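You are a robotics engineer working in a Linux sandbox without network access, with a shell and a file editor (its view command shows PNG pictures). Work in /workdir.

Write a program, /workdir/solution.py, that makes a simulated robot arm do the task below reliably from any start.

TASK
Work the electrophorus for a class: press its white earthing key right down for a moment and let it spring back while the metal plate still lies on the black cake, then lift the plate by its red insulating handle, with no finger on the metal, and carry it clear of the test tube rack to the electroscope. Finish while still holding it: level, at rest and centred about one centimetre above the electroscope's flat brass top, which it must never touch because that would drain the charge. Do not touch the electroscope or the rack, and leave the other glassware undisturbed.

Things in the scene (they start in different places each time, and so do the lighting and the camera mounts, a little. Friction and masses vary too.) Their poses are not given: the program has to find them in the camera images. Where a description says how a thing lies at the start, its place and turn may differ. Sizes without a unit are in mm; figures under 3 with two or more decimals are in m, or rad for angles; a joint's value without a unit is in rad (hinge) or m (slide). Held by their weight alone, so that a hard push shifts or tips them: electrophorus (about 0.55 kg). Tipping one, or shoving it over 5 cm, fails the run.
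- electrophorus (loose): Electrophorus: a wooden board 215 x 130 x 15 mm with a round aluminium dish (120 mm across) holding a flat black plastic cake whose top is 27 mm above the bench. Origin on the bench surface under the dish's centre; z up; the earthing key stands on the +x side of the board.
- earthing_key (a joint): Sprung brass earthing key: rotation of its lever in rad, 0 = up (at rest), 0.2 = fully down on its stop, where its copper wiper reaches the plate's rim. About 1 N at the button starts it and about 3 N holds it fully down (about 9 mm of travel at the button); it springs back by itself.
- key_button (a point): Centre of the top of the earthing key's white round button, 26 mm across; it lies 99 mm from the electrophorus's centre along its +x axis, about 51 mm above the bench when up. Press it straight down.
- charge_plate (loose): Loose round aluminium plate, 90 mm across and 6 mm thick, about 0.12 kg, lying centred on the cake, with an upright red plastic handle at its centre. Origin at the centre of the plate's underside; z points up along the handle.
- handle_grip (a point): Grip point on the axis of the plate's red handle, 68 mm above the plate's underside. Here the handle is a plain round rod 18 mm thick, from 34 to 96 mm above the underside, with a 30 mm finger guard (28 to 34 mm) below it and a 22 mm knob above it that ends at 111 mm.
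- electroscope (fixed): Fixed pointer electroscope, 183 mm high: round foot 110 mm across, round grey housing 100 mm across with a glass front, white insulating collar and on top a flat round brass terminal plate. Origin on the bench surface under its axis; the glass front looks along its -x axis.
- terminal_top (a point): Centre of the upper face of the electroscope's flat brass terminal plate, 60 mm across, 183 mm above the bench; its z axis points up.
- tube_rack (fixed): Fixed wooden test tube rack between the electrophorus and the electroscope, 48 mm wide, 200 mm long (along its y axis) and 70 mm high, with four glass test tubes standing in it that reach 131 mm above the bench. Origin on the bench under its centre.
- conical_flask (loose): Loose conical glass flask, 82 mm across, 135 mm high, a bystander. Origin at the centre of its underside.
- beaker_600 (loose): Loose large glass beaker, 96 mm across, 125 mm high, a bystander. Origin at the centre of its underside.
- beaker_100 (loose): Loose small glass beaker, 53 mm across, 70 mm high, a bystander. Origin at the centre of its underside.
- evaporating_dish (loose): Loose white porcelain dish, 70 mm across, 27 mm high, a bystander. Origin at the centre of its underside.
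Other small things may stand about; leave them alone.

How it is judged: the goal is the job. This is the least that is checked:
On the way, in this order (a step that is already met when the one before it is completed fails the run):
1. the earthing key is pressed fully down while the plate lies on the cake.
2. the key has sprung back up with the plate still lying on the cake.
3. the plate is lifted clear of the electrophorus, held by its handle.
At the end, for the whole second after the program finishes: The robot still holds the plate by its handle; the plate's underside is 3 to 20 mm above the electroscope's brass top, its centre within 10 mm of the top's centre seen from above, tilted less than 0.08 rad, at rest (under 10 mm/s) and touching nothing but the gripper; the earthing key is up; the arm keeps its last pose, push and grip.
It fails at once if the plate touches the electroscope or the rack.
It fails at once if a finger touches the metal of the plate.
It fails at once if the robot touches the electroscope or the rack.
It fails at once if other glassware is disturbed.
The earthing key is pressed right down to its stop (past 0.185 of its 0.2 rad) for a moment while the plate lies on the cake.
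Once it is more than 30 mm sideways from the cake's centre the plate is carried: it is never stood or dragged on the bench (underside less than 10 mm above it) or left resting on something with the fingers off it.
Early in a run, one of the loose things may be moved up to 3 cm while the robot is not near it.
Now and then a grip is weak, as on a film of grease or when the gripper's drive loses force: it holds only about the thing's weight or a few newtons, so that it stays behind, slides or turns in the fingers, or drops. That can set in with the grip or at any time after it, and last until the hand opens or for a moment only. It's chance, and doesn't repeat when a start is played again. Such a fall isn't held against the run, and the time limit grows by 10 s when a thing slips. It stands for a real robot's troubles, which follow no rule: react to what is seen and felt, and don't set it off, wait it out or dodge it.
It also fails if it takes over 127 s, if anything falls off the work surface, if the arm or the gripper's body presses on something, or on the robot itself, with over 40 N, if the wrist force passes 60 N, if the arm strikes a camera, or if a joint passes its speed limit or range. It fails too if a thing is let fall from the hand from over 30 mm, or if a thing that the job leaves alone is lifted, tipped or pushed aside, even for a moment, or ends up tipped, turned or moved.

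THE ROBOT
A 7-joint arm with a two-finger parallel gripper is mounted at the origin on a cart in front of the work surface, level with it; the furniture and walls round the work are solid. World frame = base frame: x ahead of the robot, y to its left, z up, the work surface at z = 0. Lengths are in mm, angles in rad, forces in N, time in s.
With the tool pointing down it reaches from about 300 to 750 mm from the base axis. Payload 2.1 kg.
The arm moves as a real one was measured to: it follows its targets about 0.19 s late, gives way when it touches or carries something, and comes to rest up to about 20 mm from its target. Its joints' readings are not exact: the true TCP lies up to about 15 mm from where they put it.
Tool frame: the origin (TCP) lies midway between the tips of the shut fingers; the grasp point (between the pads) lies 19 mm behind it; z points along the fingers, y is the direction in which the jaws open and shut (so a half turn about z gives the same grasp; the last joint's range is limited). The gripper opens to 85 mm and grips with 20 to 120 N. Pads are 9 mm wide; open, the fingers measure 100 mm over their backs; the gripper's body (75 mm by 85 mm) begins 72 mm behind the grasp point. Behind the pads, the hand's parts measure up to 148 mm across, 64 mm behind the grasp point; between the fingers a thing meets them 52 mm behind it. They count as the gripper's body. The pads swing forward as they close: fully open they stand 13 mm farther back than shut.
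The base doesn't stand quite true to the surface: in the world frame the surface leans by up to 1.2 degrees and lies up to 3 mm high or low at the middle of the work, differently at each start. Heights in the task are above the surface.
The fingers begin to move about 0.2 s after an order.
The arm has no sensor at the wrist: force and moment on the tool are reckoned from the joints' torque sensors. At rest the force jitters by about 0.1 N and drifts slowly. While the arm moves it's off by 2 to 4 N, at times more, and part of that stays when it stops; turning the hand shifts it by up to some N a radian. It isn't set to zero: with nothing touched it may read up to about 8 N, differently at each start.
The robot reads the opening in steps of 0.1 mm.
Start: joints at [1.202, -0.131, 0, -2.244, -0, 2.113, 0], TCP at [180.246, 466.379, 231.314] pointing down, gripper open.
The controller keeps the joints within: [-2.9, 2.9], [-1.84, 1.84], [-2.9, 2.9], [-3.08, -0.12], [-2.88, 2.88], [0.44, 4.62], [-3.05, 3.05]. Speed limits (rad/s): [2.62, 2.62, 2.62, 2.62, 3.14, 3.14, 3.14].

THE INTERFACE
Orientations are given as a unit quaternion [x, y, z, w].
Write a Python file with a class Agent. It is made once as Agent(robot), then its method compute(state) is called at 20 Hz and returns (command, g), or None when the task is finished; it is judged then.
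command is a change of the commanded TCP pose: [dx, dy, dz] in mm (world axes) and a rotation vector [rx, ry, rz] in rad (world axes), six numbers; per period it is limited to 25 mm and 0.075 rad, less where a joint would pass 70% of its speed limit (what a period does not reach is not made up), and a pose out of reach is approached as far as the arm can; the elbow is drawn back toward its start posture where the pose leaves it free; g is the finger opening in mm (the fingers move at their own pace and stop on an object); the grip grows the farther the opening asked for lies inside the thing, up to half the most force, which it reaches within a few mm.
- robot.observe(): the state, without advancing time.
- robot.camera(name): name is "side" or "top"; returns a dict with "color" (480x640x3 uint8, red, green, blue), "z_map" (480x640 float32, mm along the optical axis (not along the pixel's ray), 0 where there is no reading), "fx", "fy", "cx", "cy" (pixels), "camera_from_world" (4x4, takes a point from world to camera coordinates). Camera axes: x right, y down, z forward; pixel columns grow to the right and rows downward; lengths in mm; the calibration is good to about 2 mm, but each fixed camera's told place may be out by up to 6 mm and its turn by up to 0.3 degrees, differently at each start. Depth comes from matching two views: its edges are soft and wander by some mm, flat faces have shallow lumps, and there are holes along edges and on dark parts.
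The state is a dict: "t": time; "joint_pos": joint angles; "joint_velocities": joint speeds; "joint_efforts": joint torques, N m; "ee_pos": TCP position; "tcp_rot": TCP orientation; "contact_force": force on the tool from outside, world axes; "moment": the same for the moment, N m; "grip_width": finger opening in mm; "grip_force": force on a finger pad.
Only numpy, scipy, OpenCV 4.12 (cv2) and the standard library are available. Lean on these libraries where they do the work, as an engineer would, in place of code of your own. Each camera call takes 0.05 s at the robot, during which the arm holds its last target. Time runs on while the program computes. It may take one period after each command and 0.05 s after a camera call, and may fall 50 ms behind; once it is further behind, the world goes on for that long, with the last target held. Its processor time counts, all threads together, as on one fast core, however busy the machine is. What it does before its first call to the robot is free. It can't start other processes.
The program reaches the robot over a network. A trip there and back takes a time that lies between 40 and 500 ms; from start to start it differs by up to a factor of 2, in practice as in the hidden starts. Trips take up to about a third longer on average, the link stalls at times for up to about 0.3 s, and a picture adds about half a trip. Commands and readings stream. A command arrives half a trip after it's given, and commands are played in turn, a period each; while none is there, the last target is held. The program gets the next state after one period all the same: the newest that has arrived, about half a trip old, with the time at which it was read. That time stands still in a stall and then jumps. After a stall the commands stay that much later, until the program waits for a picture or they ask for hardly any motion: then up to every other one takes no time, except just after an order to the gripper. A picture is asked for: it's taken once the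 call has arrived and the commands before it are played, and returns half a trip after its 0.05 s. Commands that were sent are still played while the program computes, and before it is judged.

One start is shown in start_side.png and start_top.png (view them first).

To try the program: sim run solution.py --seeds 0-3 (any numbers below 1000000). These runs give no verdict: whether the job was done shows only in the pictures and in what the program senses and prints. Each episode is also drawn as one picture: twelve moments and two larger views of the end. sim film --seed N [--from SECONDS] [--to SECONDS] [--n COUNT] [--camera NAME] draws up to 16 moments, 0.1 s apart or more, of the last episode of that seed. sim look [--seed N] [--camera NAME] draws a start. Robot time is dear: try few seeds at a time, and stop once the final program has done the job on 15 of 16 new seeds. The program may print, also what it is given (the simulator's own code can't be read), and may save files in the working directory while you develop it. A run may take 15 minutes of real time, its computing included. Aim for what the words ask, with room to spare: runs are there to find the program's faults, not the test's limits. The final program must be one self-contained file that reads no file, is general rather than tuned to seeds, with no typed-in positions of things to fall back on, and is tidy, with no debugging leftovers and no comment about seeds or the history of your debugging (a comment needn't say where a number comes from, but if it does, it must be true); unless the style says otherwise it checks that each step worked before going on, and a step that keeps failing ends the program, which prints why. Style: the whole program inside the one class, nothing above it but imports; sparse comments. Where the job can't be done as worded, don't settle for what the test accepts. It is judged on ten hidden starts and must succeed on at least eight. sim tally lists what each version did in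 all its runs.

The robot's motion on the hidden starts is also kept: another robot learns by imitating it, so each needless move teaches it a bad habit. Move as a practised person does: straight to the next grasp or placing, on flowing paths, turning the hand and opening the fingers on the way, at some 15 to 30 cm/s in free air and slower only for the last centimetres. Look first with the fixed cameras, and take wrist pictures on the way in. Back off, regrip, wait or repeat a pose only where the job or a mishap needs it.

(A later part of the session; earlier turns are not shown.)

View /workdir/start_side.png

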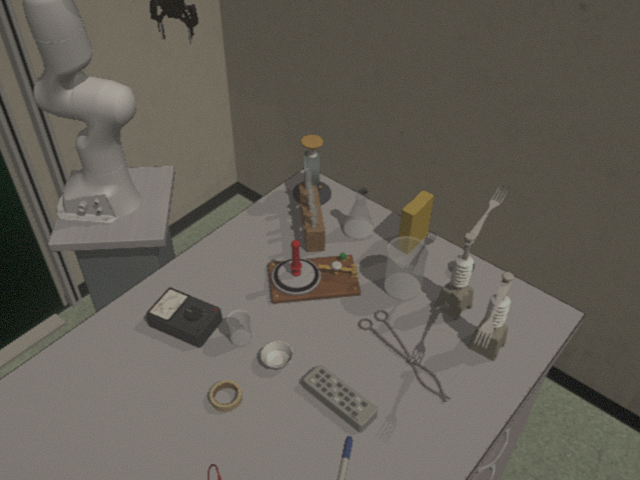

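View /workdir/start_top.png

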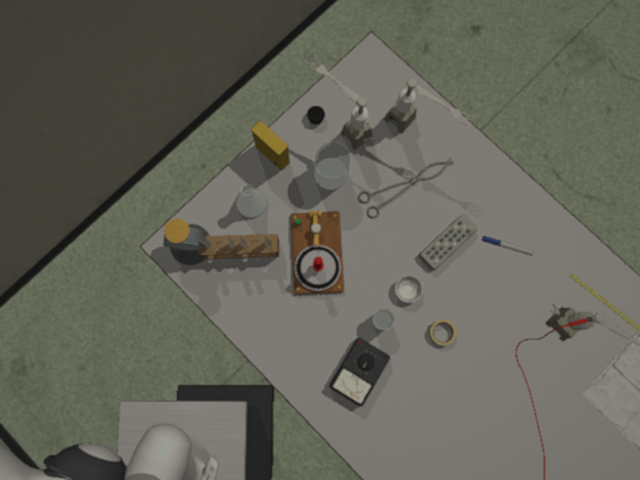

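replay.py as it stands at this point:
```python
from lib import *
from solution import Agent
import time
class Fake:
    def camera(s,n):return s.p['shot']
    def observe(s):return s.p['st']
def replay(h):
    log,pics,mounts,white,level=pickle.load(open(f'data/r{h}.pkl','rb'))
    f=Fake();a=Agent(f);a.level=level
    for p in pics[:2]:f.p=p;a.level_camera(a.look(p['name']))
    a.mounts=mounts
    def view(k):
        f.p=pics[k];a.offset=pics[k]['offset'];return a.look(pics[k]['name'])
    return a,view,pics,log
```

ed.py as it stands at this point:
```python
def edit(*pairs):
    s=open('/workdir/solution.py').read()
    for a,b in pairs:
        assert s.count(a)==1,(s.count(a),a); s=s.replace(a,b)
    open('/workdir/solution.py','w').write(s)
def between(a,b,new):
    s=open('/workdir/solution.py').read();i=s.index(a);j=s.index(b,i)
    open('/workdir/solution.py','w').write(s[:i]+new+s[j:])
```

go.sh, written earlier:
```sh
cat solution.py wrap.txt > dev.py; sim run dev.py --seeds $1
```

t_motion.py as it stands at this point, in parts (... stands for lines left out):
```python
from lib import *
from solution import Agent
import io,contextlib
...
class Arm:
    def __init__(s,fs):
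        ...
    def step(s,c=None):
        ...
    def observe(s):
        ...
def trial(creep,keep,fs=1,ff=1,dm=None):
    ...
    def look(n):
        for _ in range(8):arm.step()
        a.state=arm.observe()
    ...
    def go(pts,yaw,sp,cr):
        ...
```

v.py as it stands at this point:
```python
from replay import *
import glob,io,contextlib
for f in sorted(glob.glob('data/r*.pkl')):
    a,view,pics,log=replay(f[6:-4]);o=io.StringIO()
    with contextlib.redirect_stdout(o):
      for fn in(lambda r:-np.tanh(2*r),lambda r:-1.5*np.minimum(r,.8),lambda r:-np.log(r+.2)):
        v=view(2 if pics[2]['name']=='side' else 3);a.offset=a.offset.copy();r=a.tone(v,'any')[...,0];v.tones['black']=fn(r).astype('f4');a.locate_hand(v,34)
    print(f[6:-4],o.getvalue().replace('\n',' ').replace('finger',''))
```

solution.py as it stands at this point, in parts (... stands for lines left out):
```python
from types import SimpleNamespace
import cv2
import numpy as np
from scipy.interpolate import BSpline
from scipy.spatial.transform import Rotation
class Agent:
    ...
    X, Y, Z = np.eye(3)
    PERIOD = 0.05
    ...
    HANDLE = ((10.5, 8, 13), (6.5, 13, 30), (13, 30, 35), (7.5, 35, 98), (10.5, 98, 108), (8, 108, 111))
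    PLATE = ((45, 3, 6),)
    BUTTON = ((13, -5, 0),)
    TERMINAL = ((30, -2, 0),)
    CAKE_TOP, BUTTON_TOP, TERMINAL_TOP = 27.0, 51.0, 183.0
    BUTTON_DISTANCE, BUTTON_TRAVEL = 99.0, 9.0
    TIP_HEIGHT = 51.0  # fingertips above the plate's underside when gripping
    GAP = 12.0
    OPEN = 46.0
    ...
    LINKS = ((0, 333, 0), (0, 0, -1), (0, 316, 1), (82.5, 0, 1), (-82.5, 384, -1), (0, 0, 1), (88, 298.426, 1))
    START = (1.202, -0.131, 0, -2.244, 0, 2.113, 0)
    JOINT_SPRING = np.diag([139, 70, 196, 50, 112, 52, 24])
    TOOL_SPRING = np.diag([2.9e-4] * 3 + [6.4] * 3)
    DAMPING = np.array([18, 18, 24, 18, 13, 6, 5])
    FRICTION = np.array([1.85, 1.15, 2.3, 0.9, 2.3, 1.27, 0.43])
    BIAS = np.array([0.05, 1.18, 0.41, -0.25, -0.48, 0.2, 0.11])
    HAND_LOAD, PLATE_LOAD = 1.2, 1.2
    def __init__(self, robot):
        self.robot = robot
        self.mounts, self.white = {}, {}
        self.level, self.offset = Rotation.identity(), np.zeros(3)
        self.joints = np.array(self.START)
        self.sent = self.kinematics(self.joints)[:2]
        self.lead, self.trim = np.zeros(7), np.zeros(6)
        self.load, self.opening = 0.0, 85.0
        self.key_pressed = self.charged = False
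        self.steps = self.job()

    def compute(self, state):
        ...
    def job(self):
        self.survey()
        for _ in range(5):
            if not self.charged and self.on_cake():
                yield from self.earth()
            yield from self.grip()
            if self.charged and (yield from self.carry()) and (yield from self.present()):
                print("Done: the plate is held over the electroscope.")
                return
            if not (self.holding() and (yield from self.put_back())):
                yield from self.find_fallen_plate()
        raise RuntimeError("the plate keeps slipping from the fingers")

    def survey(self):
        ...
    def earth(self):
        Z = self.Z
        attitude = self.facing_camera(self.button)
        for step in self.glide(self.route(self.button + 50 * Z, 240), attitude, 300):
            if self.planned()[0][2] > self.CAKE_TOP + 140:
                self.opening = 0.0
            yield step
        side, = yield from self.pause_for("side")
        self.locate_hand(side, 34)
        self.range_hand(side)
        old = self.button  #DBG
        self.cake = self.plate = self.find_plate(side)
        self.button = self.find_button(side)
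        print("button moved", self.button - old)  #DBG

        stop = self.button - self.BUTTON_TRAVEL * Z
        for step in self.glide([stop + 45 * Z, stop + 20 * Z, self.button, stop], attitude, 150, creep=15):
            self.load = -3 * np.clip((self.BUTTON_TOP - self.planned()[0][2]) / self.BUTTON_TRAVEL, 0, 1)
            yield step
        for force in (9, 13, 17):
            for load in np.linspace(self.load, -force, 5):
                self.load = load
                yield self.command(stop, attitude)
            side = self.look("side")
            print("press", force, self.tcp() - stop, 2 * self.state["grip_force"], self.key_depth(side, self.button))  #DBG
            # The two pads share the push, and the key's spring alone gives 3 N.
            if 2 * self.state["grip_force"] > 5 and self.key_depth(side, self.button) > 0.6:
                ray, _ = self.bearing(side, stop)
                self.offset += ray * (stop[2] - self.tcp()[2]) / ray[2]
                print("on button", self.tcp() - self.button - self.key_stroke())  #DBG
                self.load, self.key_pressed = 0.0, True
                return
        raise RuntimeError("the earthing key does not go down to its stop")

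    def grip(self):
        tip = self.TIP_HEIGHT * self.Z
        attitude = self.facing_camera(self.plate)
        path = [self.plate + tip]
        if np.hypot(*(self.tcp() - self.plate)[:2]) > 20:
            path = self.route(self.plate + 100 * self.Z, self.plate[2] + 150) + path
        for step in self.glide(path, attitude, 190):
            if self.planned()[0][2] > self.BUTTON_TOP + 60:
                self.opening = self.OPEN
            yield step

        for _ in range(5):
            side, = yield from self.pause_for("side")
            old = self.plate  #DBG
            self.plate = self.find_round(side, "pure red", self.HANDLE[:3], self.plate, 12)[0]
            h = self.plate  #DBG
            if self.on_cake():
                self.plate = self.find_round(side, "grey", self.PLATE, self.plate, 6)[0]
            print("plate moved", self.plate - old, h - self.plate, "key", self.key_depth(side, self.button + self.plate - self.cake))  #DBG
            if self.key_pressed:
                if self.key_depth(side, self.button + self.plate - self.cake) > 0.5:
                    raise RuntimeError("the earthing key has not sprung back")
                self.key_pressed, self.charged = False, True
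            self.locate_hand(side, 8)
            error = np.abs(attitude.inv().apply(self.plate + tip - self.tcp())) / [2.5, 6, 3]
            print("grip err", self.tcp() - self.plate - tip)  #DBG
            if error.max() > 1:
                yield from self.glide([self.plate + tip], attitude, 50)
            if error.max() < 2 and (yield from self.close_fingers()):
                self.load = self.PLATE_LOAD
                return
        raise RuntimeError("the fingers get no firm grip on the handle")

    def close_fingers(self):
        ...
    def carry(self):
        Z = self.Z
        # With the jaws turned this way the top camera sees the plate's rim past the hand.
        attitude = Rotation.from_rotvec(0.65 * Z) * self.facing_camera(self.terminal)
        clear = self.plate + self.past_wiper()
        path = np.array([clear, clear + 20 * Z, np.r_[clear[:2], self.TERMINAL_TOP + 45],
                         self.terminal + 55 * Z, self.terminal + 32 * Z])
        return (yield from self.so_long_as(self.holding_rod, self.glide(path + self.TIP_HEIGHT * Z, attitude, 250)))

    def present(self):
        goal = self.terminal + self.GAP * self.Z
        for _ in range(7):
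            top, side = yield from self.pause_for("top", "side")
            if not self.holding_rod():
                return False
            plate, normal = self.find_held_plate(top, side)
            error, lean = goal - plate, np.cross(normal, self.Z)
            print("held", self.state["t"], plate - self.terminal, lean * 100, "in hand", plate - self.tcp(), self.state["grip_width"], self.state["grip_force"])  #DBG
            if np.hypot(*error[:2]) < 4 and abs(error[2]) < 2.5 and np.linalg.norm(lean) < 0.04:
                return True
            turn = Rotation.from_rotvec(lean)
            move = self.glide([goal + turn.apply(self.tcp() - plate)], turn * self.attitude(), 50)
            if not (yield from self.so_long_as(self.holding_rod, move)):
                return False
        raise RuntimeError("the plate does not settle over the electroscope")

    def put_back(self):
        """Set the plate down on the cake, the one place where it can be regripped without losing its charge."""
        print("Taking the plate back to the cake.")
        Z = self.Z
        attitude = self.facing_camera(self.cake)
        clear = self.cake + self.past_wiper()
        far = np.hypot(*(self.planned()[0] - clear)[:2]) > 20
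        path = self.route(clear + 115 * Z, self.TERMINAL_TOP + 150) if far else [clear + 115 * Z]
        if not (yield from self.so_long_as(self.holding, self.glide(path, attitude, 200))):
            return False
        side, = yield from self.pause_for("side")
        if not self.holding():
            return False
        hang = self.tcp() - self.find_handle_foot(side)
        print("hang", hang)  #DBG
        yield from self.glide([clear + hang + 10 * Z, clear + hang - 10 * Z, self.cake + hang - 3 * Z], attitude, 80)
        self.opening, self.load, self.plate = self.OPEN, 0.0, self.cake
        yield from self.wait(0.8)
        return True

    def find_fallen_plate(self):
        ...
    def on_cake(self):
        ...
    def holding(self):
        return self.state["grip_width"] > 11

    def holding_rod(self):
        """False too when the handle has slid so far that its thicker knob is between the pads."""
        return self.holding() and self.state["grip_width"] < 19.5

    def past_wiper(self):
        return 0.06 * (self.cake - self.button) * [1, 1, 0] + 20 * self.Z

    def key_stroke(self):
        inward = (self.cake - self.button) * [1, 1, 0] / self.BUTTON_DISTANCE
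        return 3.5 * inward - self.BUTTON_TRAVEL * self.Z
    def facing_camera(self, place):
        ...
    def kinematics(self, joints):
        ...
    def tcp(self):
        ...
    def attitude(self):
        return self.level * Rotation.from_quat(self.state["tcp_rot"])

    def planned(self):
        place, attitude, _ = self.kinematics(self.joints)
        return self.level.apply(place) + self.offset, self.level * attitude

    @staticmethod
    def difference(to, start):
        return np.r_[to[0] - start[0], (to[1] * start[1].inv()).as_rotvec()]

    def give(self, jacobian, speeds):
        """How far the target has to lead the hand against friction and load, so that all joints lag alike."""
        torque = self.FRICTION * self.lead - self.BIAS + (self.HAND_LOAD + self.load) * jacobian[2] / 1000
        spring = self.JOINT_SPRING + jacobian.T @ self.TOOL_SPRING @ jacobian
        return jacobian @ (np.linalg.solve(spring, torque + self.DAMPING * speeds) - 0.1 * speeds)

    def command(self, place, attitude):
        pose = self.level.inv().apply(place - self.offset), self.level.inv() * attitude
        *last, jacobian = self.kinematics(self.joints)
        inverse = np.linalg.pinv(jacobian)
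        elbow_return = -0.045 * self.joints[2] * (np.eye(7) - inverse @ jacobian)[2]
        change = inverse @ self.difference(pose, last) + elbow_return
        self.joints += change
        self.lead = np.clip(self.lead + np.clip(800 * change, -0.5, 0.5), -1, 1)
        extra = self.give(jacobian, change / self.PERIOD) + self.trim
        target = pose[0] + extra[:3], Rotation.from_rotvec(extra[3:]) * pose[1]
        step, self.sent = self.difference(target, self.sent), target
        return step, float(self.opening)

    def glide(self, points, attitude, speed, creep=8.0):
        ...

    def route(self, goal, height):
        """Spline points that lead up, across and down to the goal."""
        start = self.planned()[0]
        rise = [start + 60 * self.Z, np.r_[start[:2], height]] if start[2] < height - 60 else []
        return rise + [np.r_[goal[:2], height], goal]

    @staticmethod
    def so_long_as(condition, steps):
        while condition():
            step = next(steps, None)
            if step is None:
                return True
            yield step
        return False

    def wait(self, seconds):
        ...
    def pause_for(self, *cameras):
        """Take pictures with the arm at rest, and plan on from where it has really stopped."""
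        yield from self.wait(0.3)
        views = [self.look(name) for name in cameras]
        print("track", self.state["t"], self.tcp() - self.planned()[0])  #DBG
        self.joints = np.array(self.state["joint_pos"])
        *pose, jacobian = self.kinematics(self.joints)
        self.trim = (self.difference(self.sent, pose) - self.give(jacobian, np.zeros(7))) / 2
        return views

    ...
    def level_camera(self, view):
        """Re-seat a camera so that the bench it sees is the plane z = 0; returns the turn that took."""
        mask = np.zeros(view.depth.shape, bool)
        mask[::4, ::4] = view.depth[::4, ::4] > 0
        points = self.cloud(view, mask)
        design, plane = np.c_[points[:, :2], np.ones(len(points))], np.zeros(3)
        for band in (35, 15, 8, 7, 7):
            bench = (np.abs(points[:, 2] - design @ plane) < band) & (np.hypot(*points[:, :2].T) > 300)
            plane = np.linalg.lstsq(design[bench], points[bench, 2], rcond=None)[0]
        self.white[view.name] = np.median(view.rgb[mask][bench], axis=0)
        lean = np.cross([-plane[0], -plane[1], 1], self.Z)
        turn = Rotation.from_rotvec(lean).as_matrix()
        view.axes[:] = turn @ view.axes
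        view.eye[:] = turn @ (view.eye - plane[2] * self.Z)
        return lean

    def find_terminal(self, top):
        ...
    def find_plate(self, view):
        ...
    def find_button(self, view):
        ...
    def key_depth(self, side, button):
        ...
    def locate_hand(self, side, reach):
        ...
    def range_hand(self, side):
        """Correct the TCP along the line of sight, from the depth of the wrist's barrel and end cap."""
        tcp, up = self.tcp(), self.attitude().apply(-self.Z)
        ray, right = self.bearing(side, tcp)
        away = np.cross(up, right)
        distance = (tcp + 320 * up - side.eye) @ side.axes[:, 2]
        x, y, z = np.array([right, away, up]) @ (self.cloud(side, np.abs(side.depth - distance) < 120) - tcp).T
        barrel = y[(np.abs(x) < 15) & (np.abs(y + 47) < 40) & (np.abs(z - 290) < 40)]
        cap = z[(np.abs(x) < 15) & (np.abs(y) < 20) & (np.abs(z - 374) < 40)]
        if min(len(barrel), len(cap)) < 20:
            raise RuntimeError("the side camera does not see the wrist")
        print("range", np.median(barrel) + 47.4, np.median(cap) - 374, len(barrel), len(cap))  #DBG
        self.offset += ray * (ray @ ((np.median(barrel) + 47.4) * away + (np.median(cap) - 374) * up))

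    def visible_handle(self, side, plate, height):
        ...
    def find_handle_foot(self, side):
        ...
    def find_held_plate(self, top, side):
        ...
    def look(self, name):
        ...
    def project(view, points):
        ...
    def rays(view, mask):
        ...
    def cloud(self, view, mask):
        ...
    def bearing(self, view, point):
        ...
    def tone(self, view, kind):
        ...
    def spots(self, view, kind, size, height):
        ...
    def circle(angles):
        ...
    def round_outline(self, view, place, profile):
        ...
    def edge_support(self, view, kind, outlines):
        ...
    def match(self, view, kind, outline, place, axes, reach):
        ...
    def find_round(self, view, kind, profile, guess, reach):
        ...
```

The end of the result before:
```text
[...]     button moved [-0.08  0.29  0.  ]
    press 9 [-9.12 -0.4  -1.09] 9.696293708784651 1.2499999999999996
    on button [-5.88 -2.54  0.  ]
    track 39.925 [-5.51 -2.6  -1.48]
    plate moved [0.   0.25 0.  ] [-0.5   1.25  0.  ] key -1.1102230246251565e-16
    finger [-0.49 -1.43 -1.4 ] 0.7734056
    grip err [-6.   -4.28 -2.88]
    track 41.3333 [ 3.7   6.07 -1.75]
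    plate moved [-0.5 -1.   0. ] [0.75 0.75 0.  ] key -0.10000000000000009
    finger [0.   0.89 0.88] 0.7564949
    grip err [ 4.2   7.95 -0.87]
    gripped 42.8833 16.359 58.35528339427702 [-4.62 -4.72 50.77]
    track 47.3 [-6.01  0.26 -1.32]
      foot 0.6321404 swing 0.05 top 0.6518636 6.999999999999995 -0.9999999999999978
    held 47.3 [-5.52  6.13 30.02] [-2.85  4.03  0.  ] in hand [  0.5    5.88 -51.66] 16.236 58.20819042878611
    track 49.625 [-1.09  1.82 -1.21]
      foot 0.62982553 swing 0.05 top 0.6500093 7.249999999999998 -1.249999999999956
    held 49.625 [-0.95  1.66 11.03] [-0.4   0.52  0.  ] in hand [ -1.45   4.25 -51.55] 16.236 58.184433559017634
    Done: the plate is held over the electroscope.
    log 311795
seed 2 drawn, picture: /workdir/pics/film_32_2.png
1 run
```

```bash
cd /workdir; cat > t_clip.py <<'E'
from replay import *
import sys
np.set_printoptions(precision=2,linewidth=200)
for h in sys.argv[1:]:
    a,view,pics,log=replay(h);m=[]
    for l0,l1 in zip(log,log[1:]):
        d=np.r_[l1['p']-l0['p'],(Rot.from_quat(l1['r'])*Rot.from_quat(l0['r']).inv()).as_rotvec()];dq=np.linalg.pinv(fk(l1['q'],298.426)[2])@d
        m.append([l1['st']['t'],np.linalg.norm(d[:3])/25,np.linalg.norm(d[3:])/.075,np.max(abs(dq)/(.035*np.array([2.62]*4+[3.14]*3)))])
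    m=np.array(m);print(h,m.max(0),m[m[:,1:].max(1)>.9].tolist().__len__(),m[m[:,1:].max(1)>.97])
    if len(sys.argv)==2:
      for p in pics[2:]:l=log[p['i']-1];print(p['st']['t'],(p['st']['joint_pos']-l['q'])*1e3,l['lead'],l['q'][2].round(3))
E
python3 t_clip.py 311795; python3 t_clip.py 333490 310009 322825
```

```text
311795 [48.36  0.87  0.37  1.11] 2 [[32.38  0.81  0.25  1.11]
 [32.42  0.87  0.18  1.09]]
6.025 [  4.85   7.85 -10.04  10.6    7.41  -5.33  -2.22] [-1. -1.  1. -1. -1.  1.  1.] -0.344
8.0917 [ -7.64  -2.12   9.61 -14.78  -8.12   2.83   6.43] [-1.   -0.45  1.   -1.   -1.    1.    1.  ] -0.195
11.3 [ 15.68  -1.14 -13.54  -2.74   3.73  -2.3    1.59] [-1.    0.85  1.   -1.   -1.    1.    1.  ] -0.076
19.4167 [-34.09   0.92  32.93   3.15   3.28  -3.72  -5.35] [ 1.    1.   -1.   -0.35 -1.    1.    1.  ] 0.149
20.025 [-32.89   0.92  31.75   3.14   3.27  -3.72  -5.35] [ 1.    1.   -1.   -0.35 -1.    1.    1.  ] 0.149
23.5917 [ 36.92   3.19 -37.26   0.85   5.16  -0.43   1.23] [-1.    0.97  1.   -1.   -0.17  1.   -0.17] -0.051
29.225 [ 31.65   0.88 -32.65  -0.29   5.56  -1.3   -2.64] [-1.    0.95  1.   -1.   -0.05  1.   -0.21] -0.069
34.5833 [  2.94 -16.49  -1.51 -31.68   0.07  17.8    0.12] [-0.04  1.    1.   -1.    0.53  1.    1.  ] -0.006
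36.7083 [ -4.25 -11.53  -3.43 -20.96  -1.66   0.62   0.6 ] [-1.    1.    1.   -1.    0.72  1.   -0.74] -0.004
39.925 [ -9.25  -3.67  -0.85 -10.31   2.2    5.76  -4.59] [-1.    1.    1.   -1.    0.79  1.   -0.86] -0.005
41.3333 [14.68  0.52 -2.27 -5.22  3.95  8.25 -7.52] [ 0.96  0.58  1.    1.   -1.   -1.    1.  ] -0.0
46.7 [-45.05 -16.48  43.26 -21.53   7.57   3.98   2.93] [ 1.    1.   -1.   -1.   -1.    1.    0.96] 0.177
47.3 [-43.58 -16.48  41.83 -21.53   7.56   4.     2.93] [ 1.    1.   -1.   -1.   -1.    1.    0.96] 0.177
49.0167 [-17.8   -6.86  19.22 -12.5    4.94  11.13  -5.73] [ 1.    0.97 -1.    1.   -0.82 -1.    0.86] 0.14
49.625 [-16.69  -6.86  18.04 -12.5    4.93  11.13  -5.74] [ 1.    0.97 -1.    1.   -0.82 -1.    0.86] 0.14
333490 [28.77  0.87  0.41  0.83] 0 []
310009 [16.83  0.83  0.41  0.56] 0 []
322825 [19.15  0.83  0.38  0.48] 0 []
```

```bash
cd /workdir; python3 - <<'E'
from ed import *
edit(("self.lead, self.trim = np.zeros(7), np.zeros(6)","self.lead = np.zeros(7)"),
("""        *pose, jacobian = self.kinematics(self.joints)
        self.trim = (self.difference(self.sent, pose) - self.give(jacobian, np.zeros(7))) / 2
""",""),
("""        extra = self.give(jacobian, change / self.PERIOD) + self.trim
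        target = pose[0] + extra[:3], Rotation.from_rotvec(extra[3:]) * pose[1]
        step, self.sent = self.difference(target, self.sent), target
""","""        step = self.difference(self.shifted(pose, self.give(jacobian, change / self.PERIOD)), self.sent)
        # Stay inside the controller's limits, since what it cuts off is lost.
        step /= max(1, np.linalg.norm(step[:3]) / 24, np.linalg.norm(step[3:]) / 0.07, np.abs(inverse @ step).max() / 0.07)
        self.sent = self.shifted(self.sent, step)
"""),
("    def give(",'''    @staticmethod
    def shifted(pose, step):
        return pose[0] + step[:3], Rotation.from_rotvec(step[3:]) * pose[1]

    def give('''),
("[2.5, 6, 3]","[3.2, 6, 3.5]"),
("            if error.max() < 2 and (yield","            elif (yield"),
("        for _ in range(5):\n            side,","        for _ in range(8):\n            side,"),
("""        goal = self.terminal + self.GAP * self.Z
        for _ in range(7):""","""        aim = goal = self.terminal + self.GAP * self.Z
        for attempt in range(7):"""),
("            turn = Rotation.from_rotvec(lean)\n","            if attempt:\n                aim = goal + np.clip(aim - goal + error / 3, -3, 3)\n            turn = Rotation.from_rotvec(lean)\n"),
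("[goal + turn.apply","[aim + turn.apply"))
E
cat > brief.sh <<'E'
sh go.sh $1 > out_$1.txt; grep -v '^    \(plate top\|button \[\|plate side\|range\|track\|finger\)\|drawn\|printed' out_$1.txt | sed -E 's/([0-9]\.[0-9]{2})[0-9]+/\1/g; s/\(forces.*limit\)//; s/ +/ /g'
E
sh brief.sh 15-22
```

```text
seed 15: ran (19.67 s, 0.07 s of it while the program computed)
 peaks : {'wrist_N': 8.74, 'joint_speed': 0.37}
 button moved [-1.11 -1.3 0. ]
 press 9 [-5.5 0.55 -4.77] 8.77 1.19
 on button [-2.44 -3.91 0. ]
 plate moved [ 0.25 -0.25 0. ] [-0.5 -1.75 0. ] key -1.11e-16
 grip err [-1.46 1.94 0.77]
 gripped 12.05 16.35 58.30 [-1.08 1.04 52.65]
 foot 0.65 swing 0.03 top 0.71 7.25 -0.24
 held 16.25 [-1.78 6.3 26.55] [ 0.1 -0.31 0. ] in hand [ -1.03 5.89 -55.99] 17.95 2.29
 foot 0.67 swing 0.02 top 0.71 6.25 -0.49
 held 18.21 [-1.56 -1.72 11.51] [-0.17 -0.32 0. ] in hand [ -1.6 5.27 -55.45] 17.95 2.31
 Done: the plate is held over the electroscope.
 log 345912
seed 16: ran (19.6 s, 0.07 s of it while the program computed)
 peaks : {'wrist_N': 7.78, 'joint_speed': 0.35}
 button moved [ 0.15 -0.01 0. ]
 press 9 [-5.46 1.63 -5.77] 7.59 1.19
 on button [-2.47 -4.14 0. ]
 plate moved [-0.5 0. 0. ] [0. 0.5 0. ] key -0.15
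 grip err [-1.01 0.65 -0.29]
 gripped 11.91 16.48 58.28 [-0.48 -0.14 51.58]
 foot 0.58 swing 0.0 top 0.67 1.74 2.00
 held 16.08 [-4.37 2.81 30.83] [-0.24 -0.38 0. ] in hand [ -3.47 1.7 -51.02] 16.48 58.31
 foot 0.59 swing 0.0 top 0.68 1.25 1.74
 held 18.15 [-1.26 0.61 10.77] [-0.4 -0.42 0. ] in hand [ -3.76 1.41 -50.74] 16.48 58.31
 Done: the plate is held over the electroscope.
 log 342156
seed 17: ran (19.6 s, 0.14 s of it while the program computed)
 peaks : {'wrist_N': 10.8, 'joint_speed': 0.35}
 button moved [0.29 0.54 0. ]
 press 9 [-5.62 0.47 -1.18] 10.40 1.14
 on button [-2.31 -1.34 0. ]
 plate moved [0. 0. 0.] [-0.75 -0.75 0. ] key -0.05
 grip err [-1.01 1.37 0.41]
 gripped 11.96 16.48 59.93 [-0.67 1. 51.74]
 foot 0.67 swing -0.02 top 0.65 4.24 1.75
 held 16.07 [-3.29 3.2 27.57] [ 0.02 -0.36 0. ] in hand [ -2.42 3.68 -54.46] 16.48 58.31
 foot 0.67 swing 0.0 top 0.66 1.75 2.00
 held 18.08 [-1.16 -3. 12.21] [-0.14 -0.39 0. ] in hand [ -2.63 1.75 -52.77] 16.48 58.32
 Done: the plate is held over the electroscope.
 log 314230
seed 18: ran (20.76 s, 0.14 s of it while the program computed)
 peaks : {'wrist_N': 10.92, 'joint_speed': 0.35}
 button moved [-0.64 -4.61 0. ]
 press 9 [-5.84 0.25 -1.03] 10.86 1.14
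 on button [-2.73 -1.96 0. ]
 plate moved [-0.5 -1.5 0. ] [0.5 1.25 0. ] key -0.25
 grip err [-1.04 2.31 0.1 ]
 gripped 12.72 16.48 58.26 [-0.58 1.39 52.21]
 foot 0.61 swing 0.0 top 0.51 8.99 1.25
 held 16.96 [-1.91 6.4 26.17] [-0.1 -0.32 0. ] in hand [ -1.14 7.52 -56.02] 17.83 4.45
 foot 0.60 swing 0.0 top 0.46 6.99 1.74
 held 19.19 [-1.35 -2.7 11.21] [-0.11 -0.35 0. ] in hand [ -1.59 5.9 -55.66] 17.83 4.45
 Done: the plate is held over the electroscope.
 log 339904
seed 19: ran (22.52 s, 0.27 s of it while the program computed)
 peaks : {'wrist_N': 9.71, 'joint_speed': 0.33}
 button moved [-0.5 -2.47 0. ]
 press 9 [-5.75 -0.72 -2.57] 9.67 1.09
 on button [-2.57 -2.97 0. ]
 plate moved [-0.25 -0.5 0. ] [ 0.5 -2.75 0. ] key -0.15
 grip err [-1.01 1.32 -0.01]
 gripped 13.44 16.48 58.32 [-0.53 0.31 52.04]
 foot 0.64 swing 0.0 top 0.74 5.75 -0.24
 held 18.28 [-5.12 6.27 29.66] [-0.22 -0.43 0. ] in hand [ -4.18 5.21 -52.02] 16.72 46.86
 foot 0.64 swing 0.0 top 0.77 4.25 -0.74
 held 20.90 [-1.02 -0.22 11.65] [-0.12 -0.45 0. ] in hand [ -4.28 3.9 -50.7 ] 16.72 46.85
 Done: the plate is held over the electroscope.
 log 324750
seed 20: ran (22.36 s, 0.12 s of it while the program computed)
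 peaks : {'wrist_N': 9.88, 'joint_speed': 0.33}
 button moved [ 0.37 -0.55 0. ]
 press 9 [-5.61 0.49 -2.37] 9.84 1.19
 on button [-2.36 -2.13 0. ]
 plate moved [ 0.25 -0.5 0. ] [-0.25 -0.5 0. ] key -0.05
 grip err [-1.82 1.82 0.38]
 gripped 13.37 16.48 58.22 [-1.23 1.23 52.18]
 foot 0.76 swing 0.0 top 0.63 3.25 0.24
 held 18.14 [-3.25 1.82 29.24] [-0.11 -0.29 0. ] in hand [ -2.67 2.99 -53.14] 16.48 58.27
 foot 0.76 swing 0.0 top 0.64 1.25 -0.74
 held 20.75 [-0.63 -2.86 11.85] [-0.08 -0.33 0. ] in hand [ -2.61 1.33 -52.24] 16.48 58.26
 Done: the plate is held over the electroscope.
 log 342604
seed 21: ran (20.96 s, 0.3 s of it while the program computed)
 peaks : {'wrist_N': 6.72, 'joint_speed': 0.34}
 button moved [0.37 0.59 0. ]
 press 9 [-5.24 2.35 -6.92] 6.68 0.89
 on button [-2.48 -5.09 0. ]
 plate moved [ 0. -0.25 0. ] [ 0. -0.25 0. ] key -0.10
 grip err [-1.26 2.22 0.93]
 gripped 12.64 16.35 58.31 [-0.51 1.44 53.13]
 foot 0.66 swing 0.0 top 0.67 2.24 -0.24
 held 17.06 [-3.58 2.92 28.51] [-0.07 -0.37 0. ] in hand [ -2.87 2.1 -53.29] 16.35 58.35
 foot 0.67 swing -0.02 top 0.68 1.75 -0.49
 held 19.40 [-0.7 -0.11 10.2 ] [-0.05 -0.39 0. ] in hand [ -2.66 1.65 -53.52] 16.35 58.35
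 Done: the plate is held over the electroscope.
 log 341421
seed 22: ran (22.27 s, 0.22 s of it while the program computed)
 peaks : {'wrist_N': 9.75, 'joint_speed': 0.34}
 button moved [0.54 0.68 0. ]
 press 9 [-5.63 0.06 -2.89] 9.72 1.14
 on button [-2.52 -2.97 0. ]
 plate moved [ 0.25 -0.75 0. ] [0.25 0. 0. ] key -0.15
 grip err [-1.12 1.96 0.32]
 gripped 13.36 16.48 58.32 [-0.61 0.73 52.65]
 foot 0.59 swing 0.0 top 0.70 2.00 0.75
 held 18.09 [-2.91 3.05 29.83] [-0.04 -0.28 0. ] in hand [ -2.31 1.86 -52.63] 16.48 58.34
 foot 0.59 swing -0.02 top 0.70 1.50 1.75
 held 20.65 [-1.49 0.34 11.52] [-0.05 -0.31 0. ] in hand [ -3.11 1.52 -52.11] 16.48 58.34
 Done: the plate is held over the electroscope.
 log 334785
8 run
```

```bash
cd /workdir; cat > t_audit.py <<'E'
from replay import *
import glob,io,contextlib,sys,os
fs=sorted(glob.glob('data/r*.pkl'),key=os.path.getmtime)[-int(sys.argv[1]):]
for f in fs:
    a,view,pics,log=replay(f[6:-4])
    if len(pics)<7:continue
    t=view(0);C=a.cloud(t,a.tone(t,'brass')>.15)
    with contextlib.redirect_stdout(io.StringIO()):a.plate=P=a.find_plate(t);B=a.find_button(t);T=a.find_terminal(t)
    C=C[(abs(C[:,2]-72)<14)&(C[:,1]>P[1]+40)&(C[:,0]<600)&(C[:,0]>380)][:,:2];(c,(w,l),ang)=cv2.minAreaRect(C.astype('f4'));u=np.array([np.cos(np.radians(ang)),np.sin(np.radians(ang))]);u=u if w>l else u[::-1]*[-1,1]
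    tubes=np.array(c)+np.outer(np.linspace(-82,82,12),u)
    E=a.level.apply([l['st']['ee_pos'] for l in log])+pics[-1]['offset'];gf=np.array([l['st']['grip_force'] for l in log]);gw=np.array([l['st']['grip_width'] for l in log]);tt=np.array([l['st']['t'] for l in log]);i=np.argmax(gf>30)
    d=np.linalg.norm(E[:,None,:2]-tubes,axis=2).min(1)-9
    hand=np.hypot(np.maximum(d-66-gw*.1,0),np.maximum(E[:,2]+75-131,0)).min();tip=np.hypot(np.maximum(d-15,0),np.maximum(E[:,2]-131,0)).min()
    pl=np.hypot(np.maximum(d-45,0),np.maximum(E[:,2]-56-131,0))[i:].min()
    j=pics[2]['i'];es=np.hypot(np.maximum(np.linalg.norm(E[:j,:2]-T[:2],axis=1)-70,0),np.maximum(E[:j,2]-183,0)).min()
    m=np.arange(len(E));k=(m>pics[3]['i'])&(m<i)&(np.abs(np.linalg.norm(E[:,:2]-P[:2],axis=1)-30)<15)
    wk=np.flatnonzero((gf<30)&(m>i))
    print(f[6:-4],'clear: hand %.0f tip %.0f plate %.0f scope %.0f overknob %.0f'%(hand,tip,pl,es,E[k,2].min()-138),'weak',(tt[wk[[0,-1]]]-tt[i],E[wk[0]]-E[i],gf[wk].min().round(1)) if len(wk) else '')
v=np.linalg.norm(np.diff(E,axis=0),axis=1)/np.maximum(np.diff(tt),.05)
plot([('speed',[(tt[1:],v)]),('z',[(tt,E[:,2])]),('x,y',[(tt,E[:,0]),(tt,E[:,1])]),('grip',[(tt,gw),(tt,gf)])],'a.png')
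E
python3 t_audit.py 18; ls -t pics | head -8
```

View /workdir/a.png

```text
313362 clear: hand 27 tip 70 plate 43 scope 71 overknob 48 weak 
345220 clear: hand 108 tip 119 plate 72 scope 79 overknob 50 weak 
290077 clear: hand 23 tip 71 plate 70 scope 101 overknob 49 weak 
342928 clear: hand 40 tip 88 plate 58 scope 69 overknob 44 weak 
335787 clear: hand 43 tip 85 plate 73 scope 107 overknob 48 weak 
350296 clear: hand 36 tip 84 plate 54 scope 67 overknob 48 weak 
310009 clear: hand 24 tip 67 plate 65 scope 81 overknob 49 weak (array([1.5, 5. ]), array([  8.2,  26.3, 184. ]), np.float64(6.9))
322825 clear: hand 38 tip 83 plate 57 scope 69 overknob 48 weak 
333490 clear: hand 42 tip 41 plate 61 scope 63 overknob 50 weak (array([ 7.4, 10.2]), array([-1.9, -2. , -0.7]), np.float64(0.0))
311795 clear: hand 0 tip 39 plate 0 scope 79 overknob 48 weak (array([ 3.2, 30.5]), array([-12.1, 136.6, -26.1]), np.float64(0.0))
314230 clear: hand 45 tip 60 plate 63 scope 62 overknob 49 weak 
342156 clear: hand 31 tip 49 plate 47 scope 39 overknob 48 weak 
339904 clear: hand 45 tip 37 plate 65 scope 66 overknob 50 weak (array([0.2, 5.1]), array([-0.3,  0.1, -0.4]), np.float64(4.2))
345912 clear: hand 47 tip 60 plate 66 scope 67 overknob 48 weak (array([0.2, 5.1]), array([-0.2,  0.2, -0.3]), np.float64(2.0))
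342604 clear: hand 31 tip 40 plate 48 scope 93 overknob 47 weak 
341421 clear: hand 35 tip 36 plate 53 scope 84 overknob 49 weak 
324750 clear: hand 27 tip 63 plate 41 scope 59 overknob 45 weak 
334785 clear: hand 88 tip 57 plate 72 scope 57 overknob 48 weak 
film_40_22.png
film_40_21.png
film_40_20.png
film_40_19.png
film_40_18.png
film_40_17.png
film_40_16.png
film_40_15.png
```

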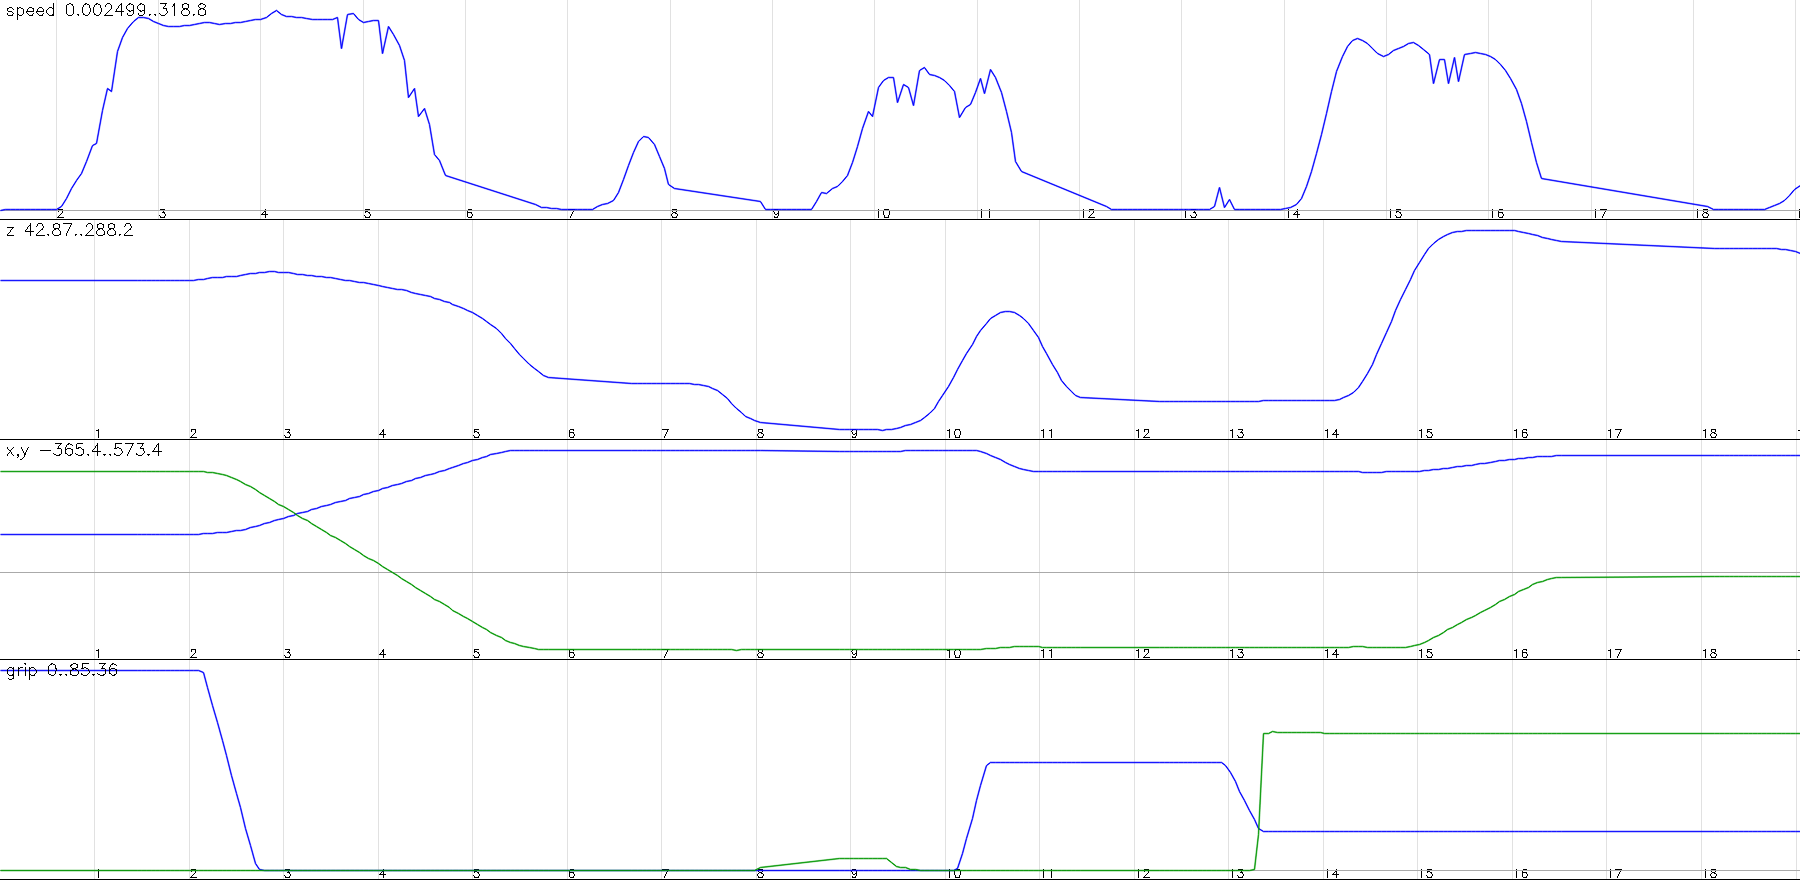

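```bash
cd /workdir; python3 - <<'E'
from ed import *
between("        far = np.hypot","        self.opening, self.load, self.plate",'''        hang, far = self.TIP_HEIGHT * Z, not self.over_cake()
        if far:
            back = self.glide(self.route(clear + 115 * Z, self.TERMINAL_TOP + 150), attitude, 200)
            if not (yield from self.so_long_as(self.holding, back)):
                return False
        if far or not self.holding_rod():
            side, = yield from self.pause_for("side")
            if not self.holding():
                return False
            hang = self.tcp() - self.find_handle_foot(side) - 3 * Z
        path = [clear + hang + dz * Z for dz in (10, -10) if (clear + hang)[2] + dz < self.planned()[0][2]]
        yield from self.glide(path + [self.cake + hang], attitude, 120)
''')
edit(("        return (yield from self.so_long_as(self.holding_rod, self.glide(path + self.TIP_HEIGHT * Z, attitude, 250)))",
"        return (yield from self.so_long_as(self.fit_to_carry, self.glide(path + self.TIP_HEIGHT * Z, attitude, 250)))"),
("    def past_wiper",'''    def fit_to_carry(self):
        """A weak grip is renewed while the plate is still over the cake; later, only if the knob fails to hold it."""
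        return self.holding_rod() and (self.state["grip_force"] > 20 or not self.over_cake())

    def over_cake(self):
        return np.hypot(*(self.planned()[0] - self.cake)[:2]) < 15

    def past_wiper'''),
("yield from self.wait(0.8)","yield from self.wait(0.4 if self.charged else 0.7)"),
("50 * Z, 240)","50 * Z, 270)"),("self.plate[2] + 150)","self.plate[2] + 140)"),
("np.abs(y + 47)","np.abs(y + 49)"),("np.abs(z - 374)","np.abs(z - 375)"),
("(np.median(barrel) + 47.4) * away + (np.median(cap) - 374) * up","(np.median(barrel) + 49) * away + (np.median(cap) - 375) * up"))
E
grep -n "barrel" solution.py
```

```text
430:        """Correct the TCP along the line of sight, from the depth of the wrist's barrel and end cap."""
436:        barrel = y[(np.abs(x) < 15) & (np.abs(y + 49) < 40) & (np.abs(z - 290) < 40)]
438:        if min(len(barrel), len(cap)) < 20:
440:        print("range", np.median(barrel) + 47.4, np.median(cap) - 374, len(barrel), len(cap))  #DBG
441:        self.offset += ray * (ray @ ((np.median(barrel) + 49) * away + (np.median(cap) - 375) * up))
```

```bash
cd /workdir; sed -i 's/y + 49/y + 46/; s/(barrel) + 49/(barrel) + 46/; s/z - 375/z - 373/; s/(cap) - 375/(cap) - 373/; s/wait(0.4 if self.charged else 0.7)/wait(0.5)/' solution.py; sh brief.sh 15; sh brief.sh 18; sh brief.sh 23-26; ls -t pics | head -6
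```

```text
seed 15: ran (19.67 s, 0.13 s of it while the program computed)
 peaks : {'wrist_N': 9.33, 'joint_speed': 0.37}
 button moved [-1.11 -1.3 0. ]
 press 9 [-5.64 0.23 -3.63] 9.13 1.24
 on button [-2.48 -3.24 0. ]
 plate moved [0.5 0.25 0. ] [-0.5 -1. 0. ] key 0.09
 grip err [-0.81 1.34 0.65]
 gripped 11.95 16.35 58.28 [-0.36 0.31 52.74]
 foot 0.66 swing -0.02 top 0.71 5.99 -0.25
 held 16.15 [-4.09 5.55 28.28] [ 0.1 -0.3 0. ] in hand [ -3.36 5.05 -54.25] 17.22 21.96
 foot 0.67 swing 0.0 top 0.72 5.50 -0.49
 held 18.16 [-0.47 -0.39 11.26] [-0.1 -0.32 0. ] in hand [ -3.14 4.74 -54.01] 17.22 21.98
 Done: the plate is held over the electroscope.
 log 345912
1 run
seed 18: ran (20.81 s, 0.17 s of it while the program computed)
 peaks : {'wrist_N': 10.98, 'joint_speed': 0.36}
 button moved [-0.64 -4.36 0. ]
 press 9 [-5.83 0.33 -1.06] 10.90 1.14
 on button [-2.72 -1.88 0. ]
 plate moved [ 0. -0.75 0. ] [ 0. -1. 0.] key -0.10
 grip err [-1.85 1.42 -0.56]
 gripped 12.69 16.48 58.29 [-1.36 0.4 51.68]
 foot 0.60 swing 0.0 top 0.53 10.24 1.99
 held 16.92 [-1.05 7.3 28.2 ] [-0.09 -0.32 0. ] in hand [ -0.28 8.44 -53.99] 16.48 58.31
 foot 0.61 swing 0.0 top 0.47 8.00 1.25
 held 19.25 [-0.94 -2.98 12.63] [-0.11 -0.35 0. ] in hand [ -0.26 6.56 -52.25] 16.48 58.31
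 Done: the plate is held over the electroscope.
 log 339904
1 run
seed 23: ran (22.63 s, 0.17 s of it while the program computed)
 peaks : {'wrist_N': 11.14, 'joint_speed': 0.35}
 button moved [ 2.79 -3.83 0. ]
 press 9 [-5.58 1.01 -0.13] 11.12 1.14
 on button [-2.23 -0.14 0. ]
 plate moved [-0.25 0.75 0. ] [ 0.75 -0.25 0. ] key -1.11e-16
 grip err [-2. 0.2 -0.51]
 gripped 13.48 16.48 58.25 [-1.37 -0.67 51.48]
 foot 0.66 swing 0.02 top 0.78 7.74 -0.49
 held 18.3 [-2.18 7.66 32.39] [-0.27 -0.35 0. ] in hand [ -1.36 6.58 -49.75] 16.48 58.29
 foot 0.67 swing 0.02 top 0.79 6.99 -0.49
 held 21.00 [-0.95 0.34 10.65] [-0.21 -0.38 0. ] in hand [ -1.41 5.88 -49.89] 16.48 58.28
 Done: the plate is held over the electroscope.
 log 366934
seed 24: ran (19.7 s, 0.25 s of it while the program computed)
 peaks : {'wrist_N': 11.66, 'joint_speed': 0.35}
 button moved [-1.18 -3.11 0. ]
 press 9 [-5.83 -0.14 0.96] 11.32 1.09
 on button [-2.29 0.16 0. ]
 plate moved [0.25 0. 0. ] [-0.25 2.25 0. ] key -0.05
 grip err [-1.26 0.45 -0.87]
 gripped 11.87 16.48 58.30 [-0.72 -0.52 51.17]
 foot 0.55 swing 0.0 top 0.59 8.50 -0.24
 held 16.13 [-2.84 7.85 29.62] [-0.1 -0.32 0. ] in hand [ -2.18 7.15 -52.71] 16.48 58.34
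 foot 0.56 swing 0.0 top 0.63 7.24 0.49
 held 18.17 [-1.45 -1.05 11.41] [-0.04 -0.35 0. ] in hand [ -2.78 6.09 -52.3 ] 16.48 58.33
 Done: the plate is held over the electroscope.
 log 311585
seed 25: ran (22.54 s, 0.22 s of it while the program computed)
 peaks : {'wrist_N': 10.21, 'joint_speed': 0.34}
 button moved [-1.72 -4.02 0. ]
 press 9 [-5.61 0.53 -1.62] 10.20 1.14
 on button [-2.28 -1.65 0. ]
 plate moved [-0.25 -0.25 0. ] [ 0. -0.25 0. ] key -0.10
 grip err [-1.2 1.33 -0.14]
 gripped 13.44 16.48 58.29 [-0.64 0.53 51.76]
 foot 0.70 swing 0.02 top 0.65 7.99 0.25
 held 18.20 [-1.34 7.84 29.71] [-0.2 -0.38 0. ] in hand [ -0.55 6.69 -52.15] 16.48 58.33
 foot 0.69 swing 0.02 top 0.69 7.24 -1.00
 held 20.92 [-1.02 0.48 11.2 ] [-0.17 -0.39 0. ] in hand [ -0.6 6.01 -51.53] 16.48 58.33
 Done: the plate is held over the electroscope.
 log 357869
seed 26: ran (22.0 s, 0.28 s of it while the program computed)
 peaks : {'wrist_N': 11.29, 'joint_speed': 0.32}
 button moved [ 0.85 -2.62 0. ]
 press 9 [-5.25 -0.89 0.06] 11.24 1.04
 on button [-1.77 -1.02 0. ]
 plate moved [ 0.25 -1.75 0. ] [-0.75 3.25 0. ] key -0.20
 grip err [-0.77 2.19 -0.62]
 gripped 13.15 16.48 58.24 [-0.14 1.3 51.53]
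 foot 0.67 swing 0.0 top 0.61 2.74 -0.24
 held 17.80 [-3.27 2.99 30.48] [-0.03 -0.27 0. ] in hand [ -2.76 2.51 -52.04] 16.48 58.27
 foot 0.67 swing 0.0 top 0.63 1.99 0.49
 held 20.41 [-0.49 -0.71 11.4 ] [ 0. -0.31 0. ] in hand [ -2.58 1.84 -51.64] 16.48 58.26
 Done: the plate is held over the electroscope.
 log 352662
4 run
film_46_26.png
film_46_25.png
film_46_24.png
film_46_23.png
film_42_18.png
film_41_15.png
```

```bash
cd /workdir; cat > injC.txt <<'E'

B2=Agent
class Agent(B2):
    n=0;k=0
    def fit_to_carry(s):
        s.k+=1
        if s.k==(5 if s.terminal[1]<-60 else 18): s.state=dict(s.state,grip_force=3.)
        return super().fit_to_carry()
    def job(s):
        yield from super().job()
        p,a=s.planned();z0=s.tcp()[2];R=[]
        for k in range(110):
            yield s.command(p-k*.25*s.Z,a)
            R.append((z0-s.tcp()[2],s.state['contact_force'][2]))
            if k>25 and R[-1][1]>R[25][1]+4: break
        print(np.array(R[20::3]).T.round(1).tolist())
E
cat solution.py wrap.txt injC.txt > inj.py; sim run inj.py --seeds 0-1 | grep -v '^    \(plate top\|range\|track\|finger\|button\|plate side\)'
```

```bash
cd /workdir; cat > t_arc.py <<'E'
from replay import *
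import glob,io,contextlib
np.set_printoptions(precision=2)
for f in sorted(glob.glob('data/r*.pkl')):
    a,view,pics,log=replay(f[6:-4]);o=[]
    for k,p in enumerate(pics):
        if k>2 and p['name']=='top' and 10<p['st']['grip_width']<20:
            t,s=view(k),view(k+1)
            with contextlib.redirect_stdout(io.StringIO()):P=a.find_handle_foot(s)
            ray,right=a.bearing(s,P);arc=45*a.circle(np.arctan2(P[1],P[0])-np.pi/2+np.linspace(-1,1,32))+2*a.Z;d=np.arange(-20,21,1.)
            e=a.edge_support(t,'any',(P+d[:,None]*ray)[:,None]+arc);b=e.argmax();m=abs(d-d[b])>6
            o.append(np.array([d[b],e[b],e[m].max(),d[m][e[m].argmax()]]))
    print(f[6:-4],*o[:2])
E
python3 t_arc.py
```

```text
seed 0: ran (31.17 s, 0.22 s of it while the program computed)
  peaks (forces smoothed over 0.04 s; joint_speed as a share of its limit): {'wrist_N': 9.94, 'joint_speed': 0.36}
  printed:
    press 9 [-5.46  1.51 -1.85] 9.806202214767836 1.1499999999999997
    on button [-2.41 -1.49  0.  ]
    plate moved [ 0.   -0.75  0.  ] [0. 0. 0.] key -0.20000000000000007
    grip err [-0.76  2.35  0.43]
    gripped 12.45 16.482 59.9000747433638 [-0.24  2.05 51.85]
    Taking the plate back to the cake.
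    plate moved [-0.75 -0.75  0.  ] [-0.25 -0.25  0.  ] key -0.30000000000000004
    grip err [0.26 1.87 0.86]
    gripped 17.7083 16.359 59.318020641024205 [ 0.87  1.53 52.41]
      foot 0.63279974 swing 0.0 top 0.7165822 0.5000000000000057 0.5000000000000133
    held 22.1667 [-5.11  1.78 29.37] [-0.26 -0.26  0.  ] in hand [ -4.41   0.86 -53.28] 16.359 58.35825660080445
      foot 0.6408609 swing 0.0 top 0.7126988 0.49999999999999567 -0.2500000000000434
    held 24.425 [-0.94  0.96 10.82] [-0.35 -0.33  0.  ] in hand [ -4.7    0.95 -53.54] 16.359 58.35471189220698
    Done: the plate is held over the electroscope.
    [[2.2, 3.0, 3.7, 4.5, 5.2, 6.0, 6.7, 7.5, 8.2, 9.0, 9.4, 9.4, 11.2, 11.5, 11.5, 11.5, 11.6, 11.6, 11.6, 11.7, 11.7, 11.7, 11.7, 11.8, 11.8, 11.8], [-3.3, -2.5, -1.5, -1.5, -0.9, -1.5, -2.1, -2.1, -2.8, -2.6, -3.0, -3.0, -3.4, -3.3, -2.8, -2.6, -2.0, -1.6, -1.1, -0.4, 0.0, 0.0, 0.7, 1.5, 1.8, 2.1]]
    log 315344
seed 1: ran (28.47 s, 0.13 s of it while the program computed)
  peaks (forces smoothed over 0.04 s; joint_speed as a share of its limit): {'wrist_N': 10.17, 'joint_speed': 0.35}
  printed:
    press 9 [-5.56  0.43 -1.5 ] 10.087852283595566 1.0999999999999996
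    on button [-2.23 -1.44  0.  ]
    plate moved [0.   0.25 0.  ] [ 0.25 -3.    0.  ] key -0.10000000000000009
    grip err [-0.38  1.75  0.68]
    gripped 12.4167 16.482 60.03857442730805 [ 0.17  1.12 52.22]
    Taking the plate back to the cake.
    plate moved [0.25 1.25 0.  ] [-0.25  2.    0.  ] key -1.1102230246251565e-16
    grip err [-1.51 -0.75 -0.01]
    gripped 15.7333 16.482 59.99618796424329 [-0.72 -1.02 51.56]
      foot 0.6797322 swing -0.02 top 0.6911024 4.249999999999999 0.5000000000000265
    held 20.0167 [-2.15  2.95 28.72] [-0.19 -0.32  0.  ] in hand [ -1.37   3.66 -53.07] 16.482 58.33670963827899
      foot 0.6812293 swing 0.0 top 0.6969092 3.7499999999999933 0.24999999999998915
    held 22.2417 [-1.08 -1.13 10.22] [-0.17 -0.36  0.  ] in hand [ -1.44   3.23 -53.3 ] 16.482 58.32622889531194
    Done: the plate is held over the electroscope.
    [[2.7, 3.5, 4.2, 4.9, 5.7, 6.4, 7.2, 8.0, 8.7, 9.5, 10.2, 10.9, 11.7, 11.9, 11.9, 12.0, 12.0, 12.0, 12.1, 12.1, 12.1, 12.2, 12.2, 12.2], [-0.4, -1.0, -0.9, -1.2, -1.3, -1.8, -1.3, -1.3, -1.9, -2.0, -1.4, -1.6, -1.5, -0.5, -0.0, 0.1, 0.5, 1.2, 1.6, 1.3, 1.8, 2.0, 2.4, 2.9]]
    log 323249
seed 0 drawn, picture: /workdir/pics/film_48_0.png
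seed 1 drawn, picture: /workdir/pics/film_48_1.png
2 run
```

```text
290077 [-2.    0.72  0.36  5.  ] [-6.    0.72  0.45  1.  ]
300382 [ 5.    0.67  0.34 12.  ] [2.   0.68 0.37 9.  ]
310009 [-1.    0.73  0.35  9.  ] [-1.    0.73  0.38 14.  ]
311585 [ 8.    0.6   0.41 15.  ] [ 7.    0.63  0.41 14.  ]
311795 [7.   0.65 0.41 0.  ] [8.   0.63 0.49 1.  ]
313362 [ 4.    0.74  0.47 -3.  ] [ 0.    0.73  0.42 -7.  ]
314230 [ 4.    0.62  0.27 -3.  ] [ 2.    0.63  0.33 -5.  ]
315344 [0.   0.71 0.33 7.  ] [0.   0.71 0.31 7.  ]
322825 [ 0.    0.8   0.59 -7.  ] [-1.    0.79  0.57 -8.  ]
323249 [ 4.    0.69  0.46 19.  ] [ 4.    0.69  0.48 19.  ]
323369 [ 1.    0.48  0.19 -6.  ] [-1.    0.49  0.23 -8.  ]
324750 [  6.     0.75   0.41 -17.  ] [  5.     0.77   0.48 -18.  ]
333490 [ 5.    0.77  0.39 -2.  ] [ 4.    0.75  0.35 -3.  ]
334785 [ 2.   0.7  0.3 -5. ] [1.   0.69 0.31 8.  ]
335787 [ 2.    0.69  0.43 -5.  ] [ 1.    0.69  0.49 -6.  ]
339904 [9.   0.51 0.28 2.  ] [8.   0.46 0.28 1.  ]
341421 [ 2.    0.67  0.35 -5.  ] [ 2.    0.69  0.41 -5.  ]
342156 [1.   0.63 0.57 9.  ] [0.   0.65 0.59 8.  ]
342604 [ 3.    0.63  0.24 12.  ] [ 2.    0.64  0.39 -5.  ]
342928 [-1.    0.81  0.51  6.  ] [-1.    0.8   0.51  6.  ]
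345220 [  1.     0.67   0.37 -18.  ] [ 1.    0.63  0.35 15.  ]
345912 [ 6.    0.72  0.38 -1.  ] [ 6.    0.72  0.43 -1.  ]
350296 [ 3.    0.66  0.33 10.  ] [ 2.    0.66  0.39 -5.  ]
351901 [ 4.    0.68  0.34 11.  ] [ 3.    0.68  0.42 10.  ]
352662 [ 3.    0.61  0.32 -4.  ] [ 2.    0.63  0.34 -5.  ]
357869 [8.   0.65 0.29 1.  ] [7.   0.68 0.33 0.  ]
366934 [8.   0.78 0.39 1.  ] [ 7.    0.79  0.44 14.  ]
```

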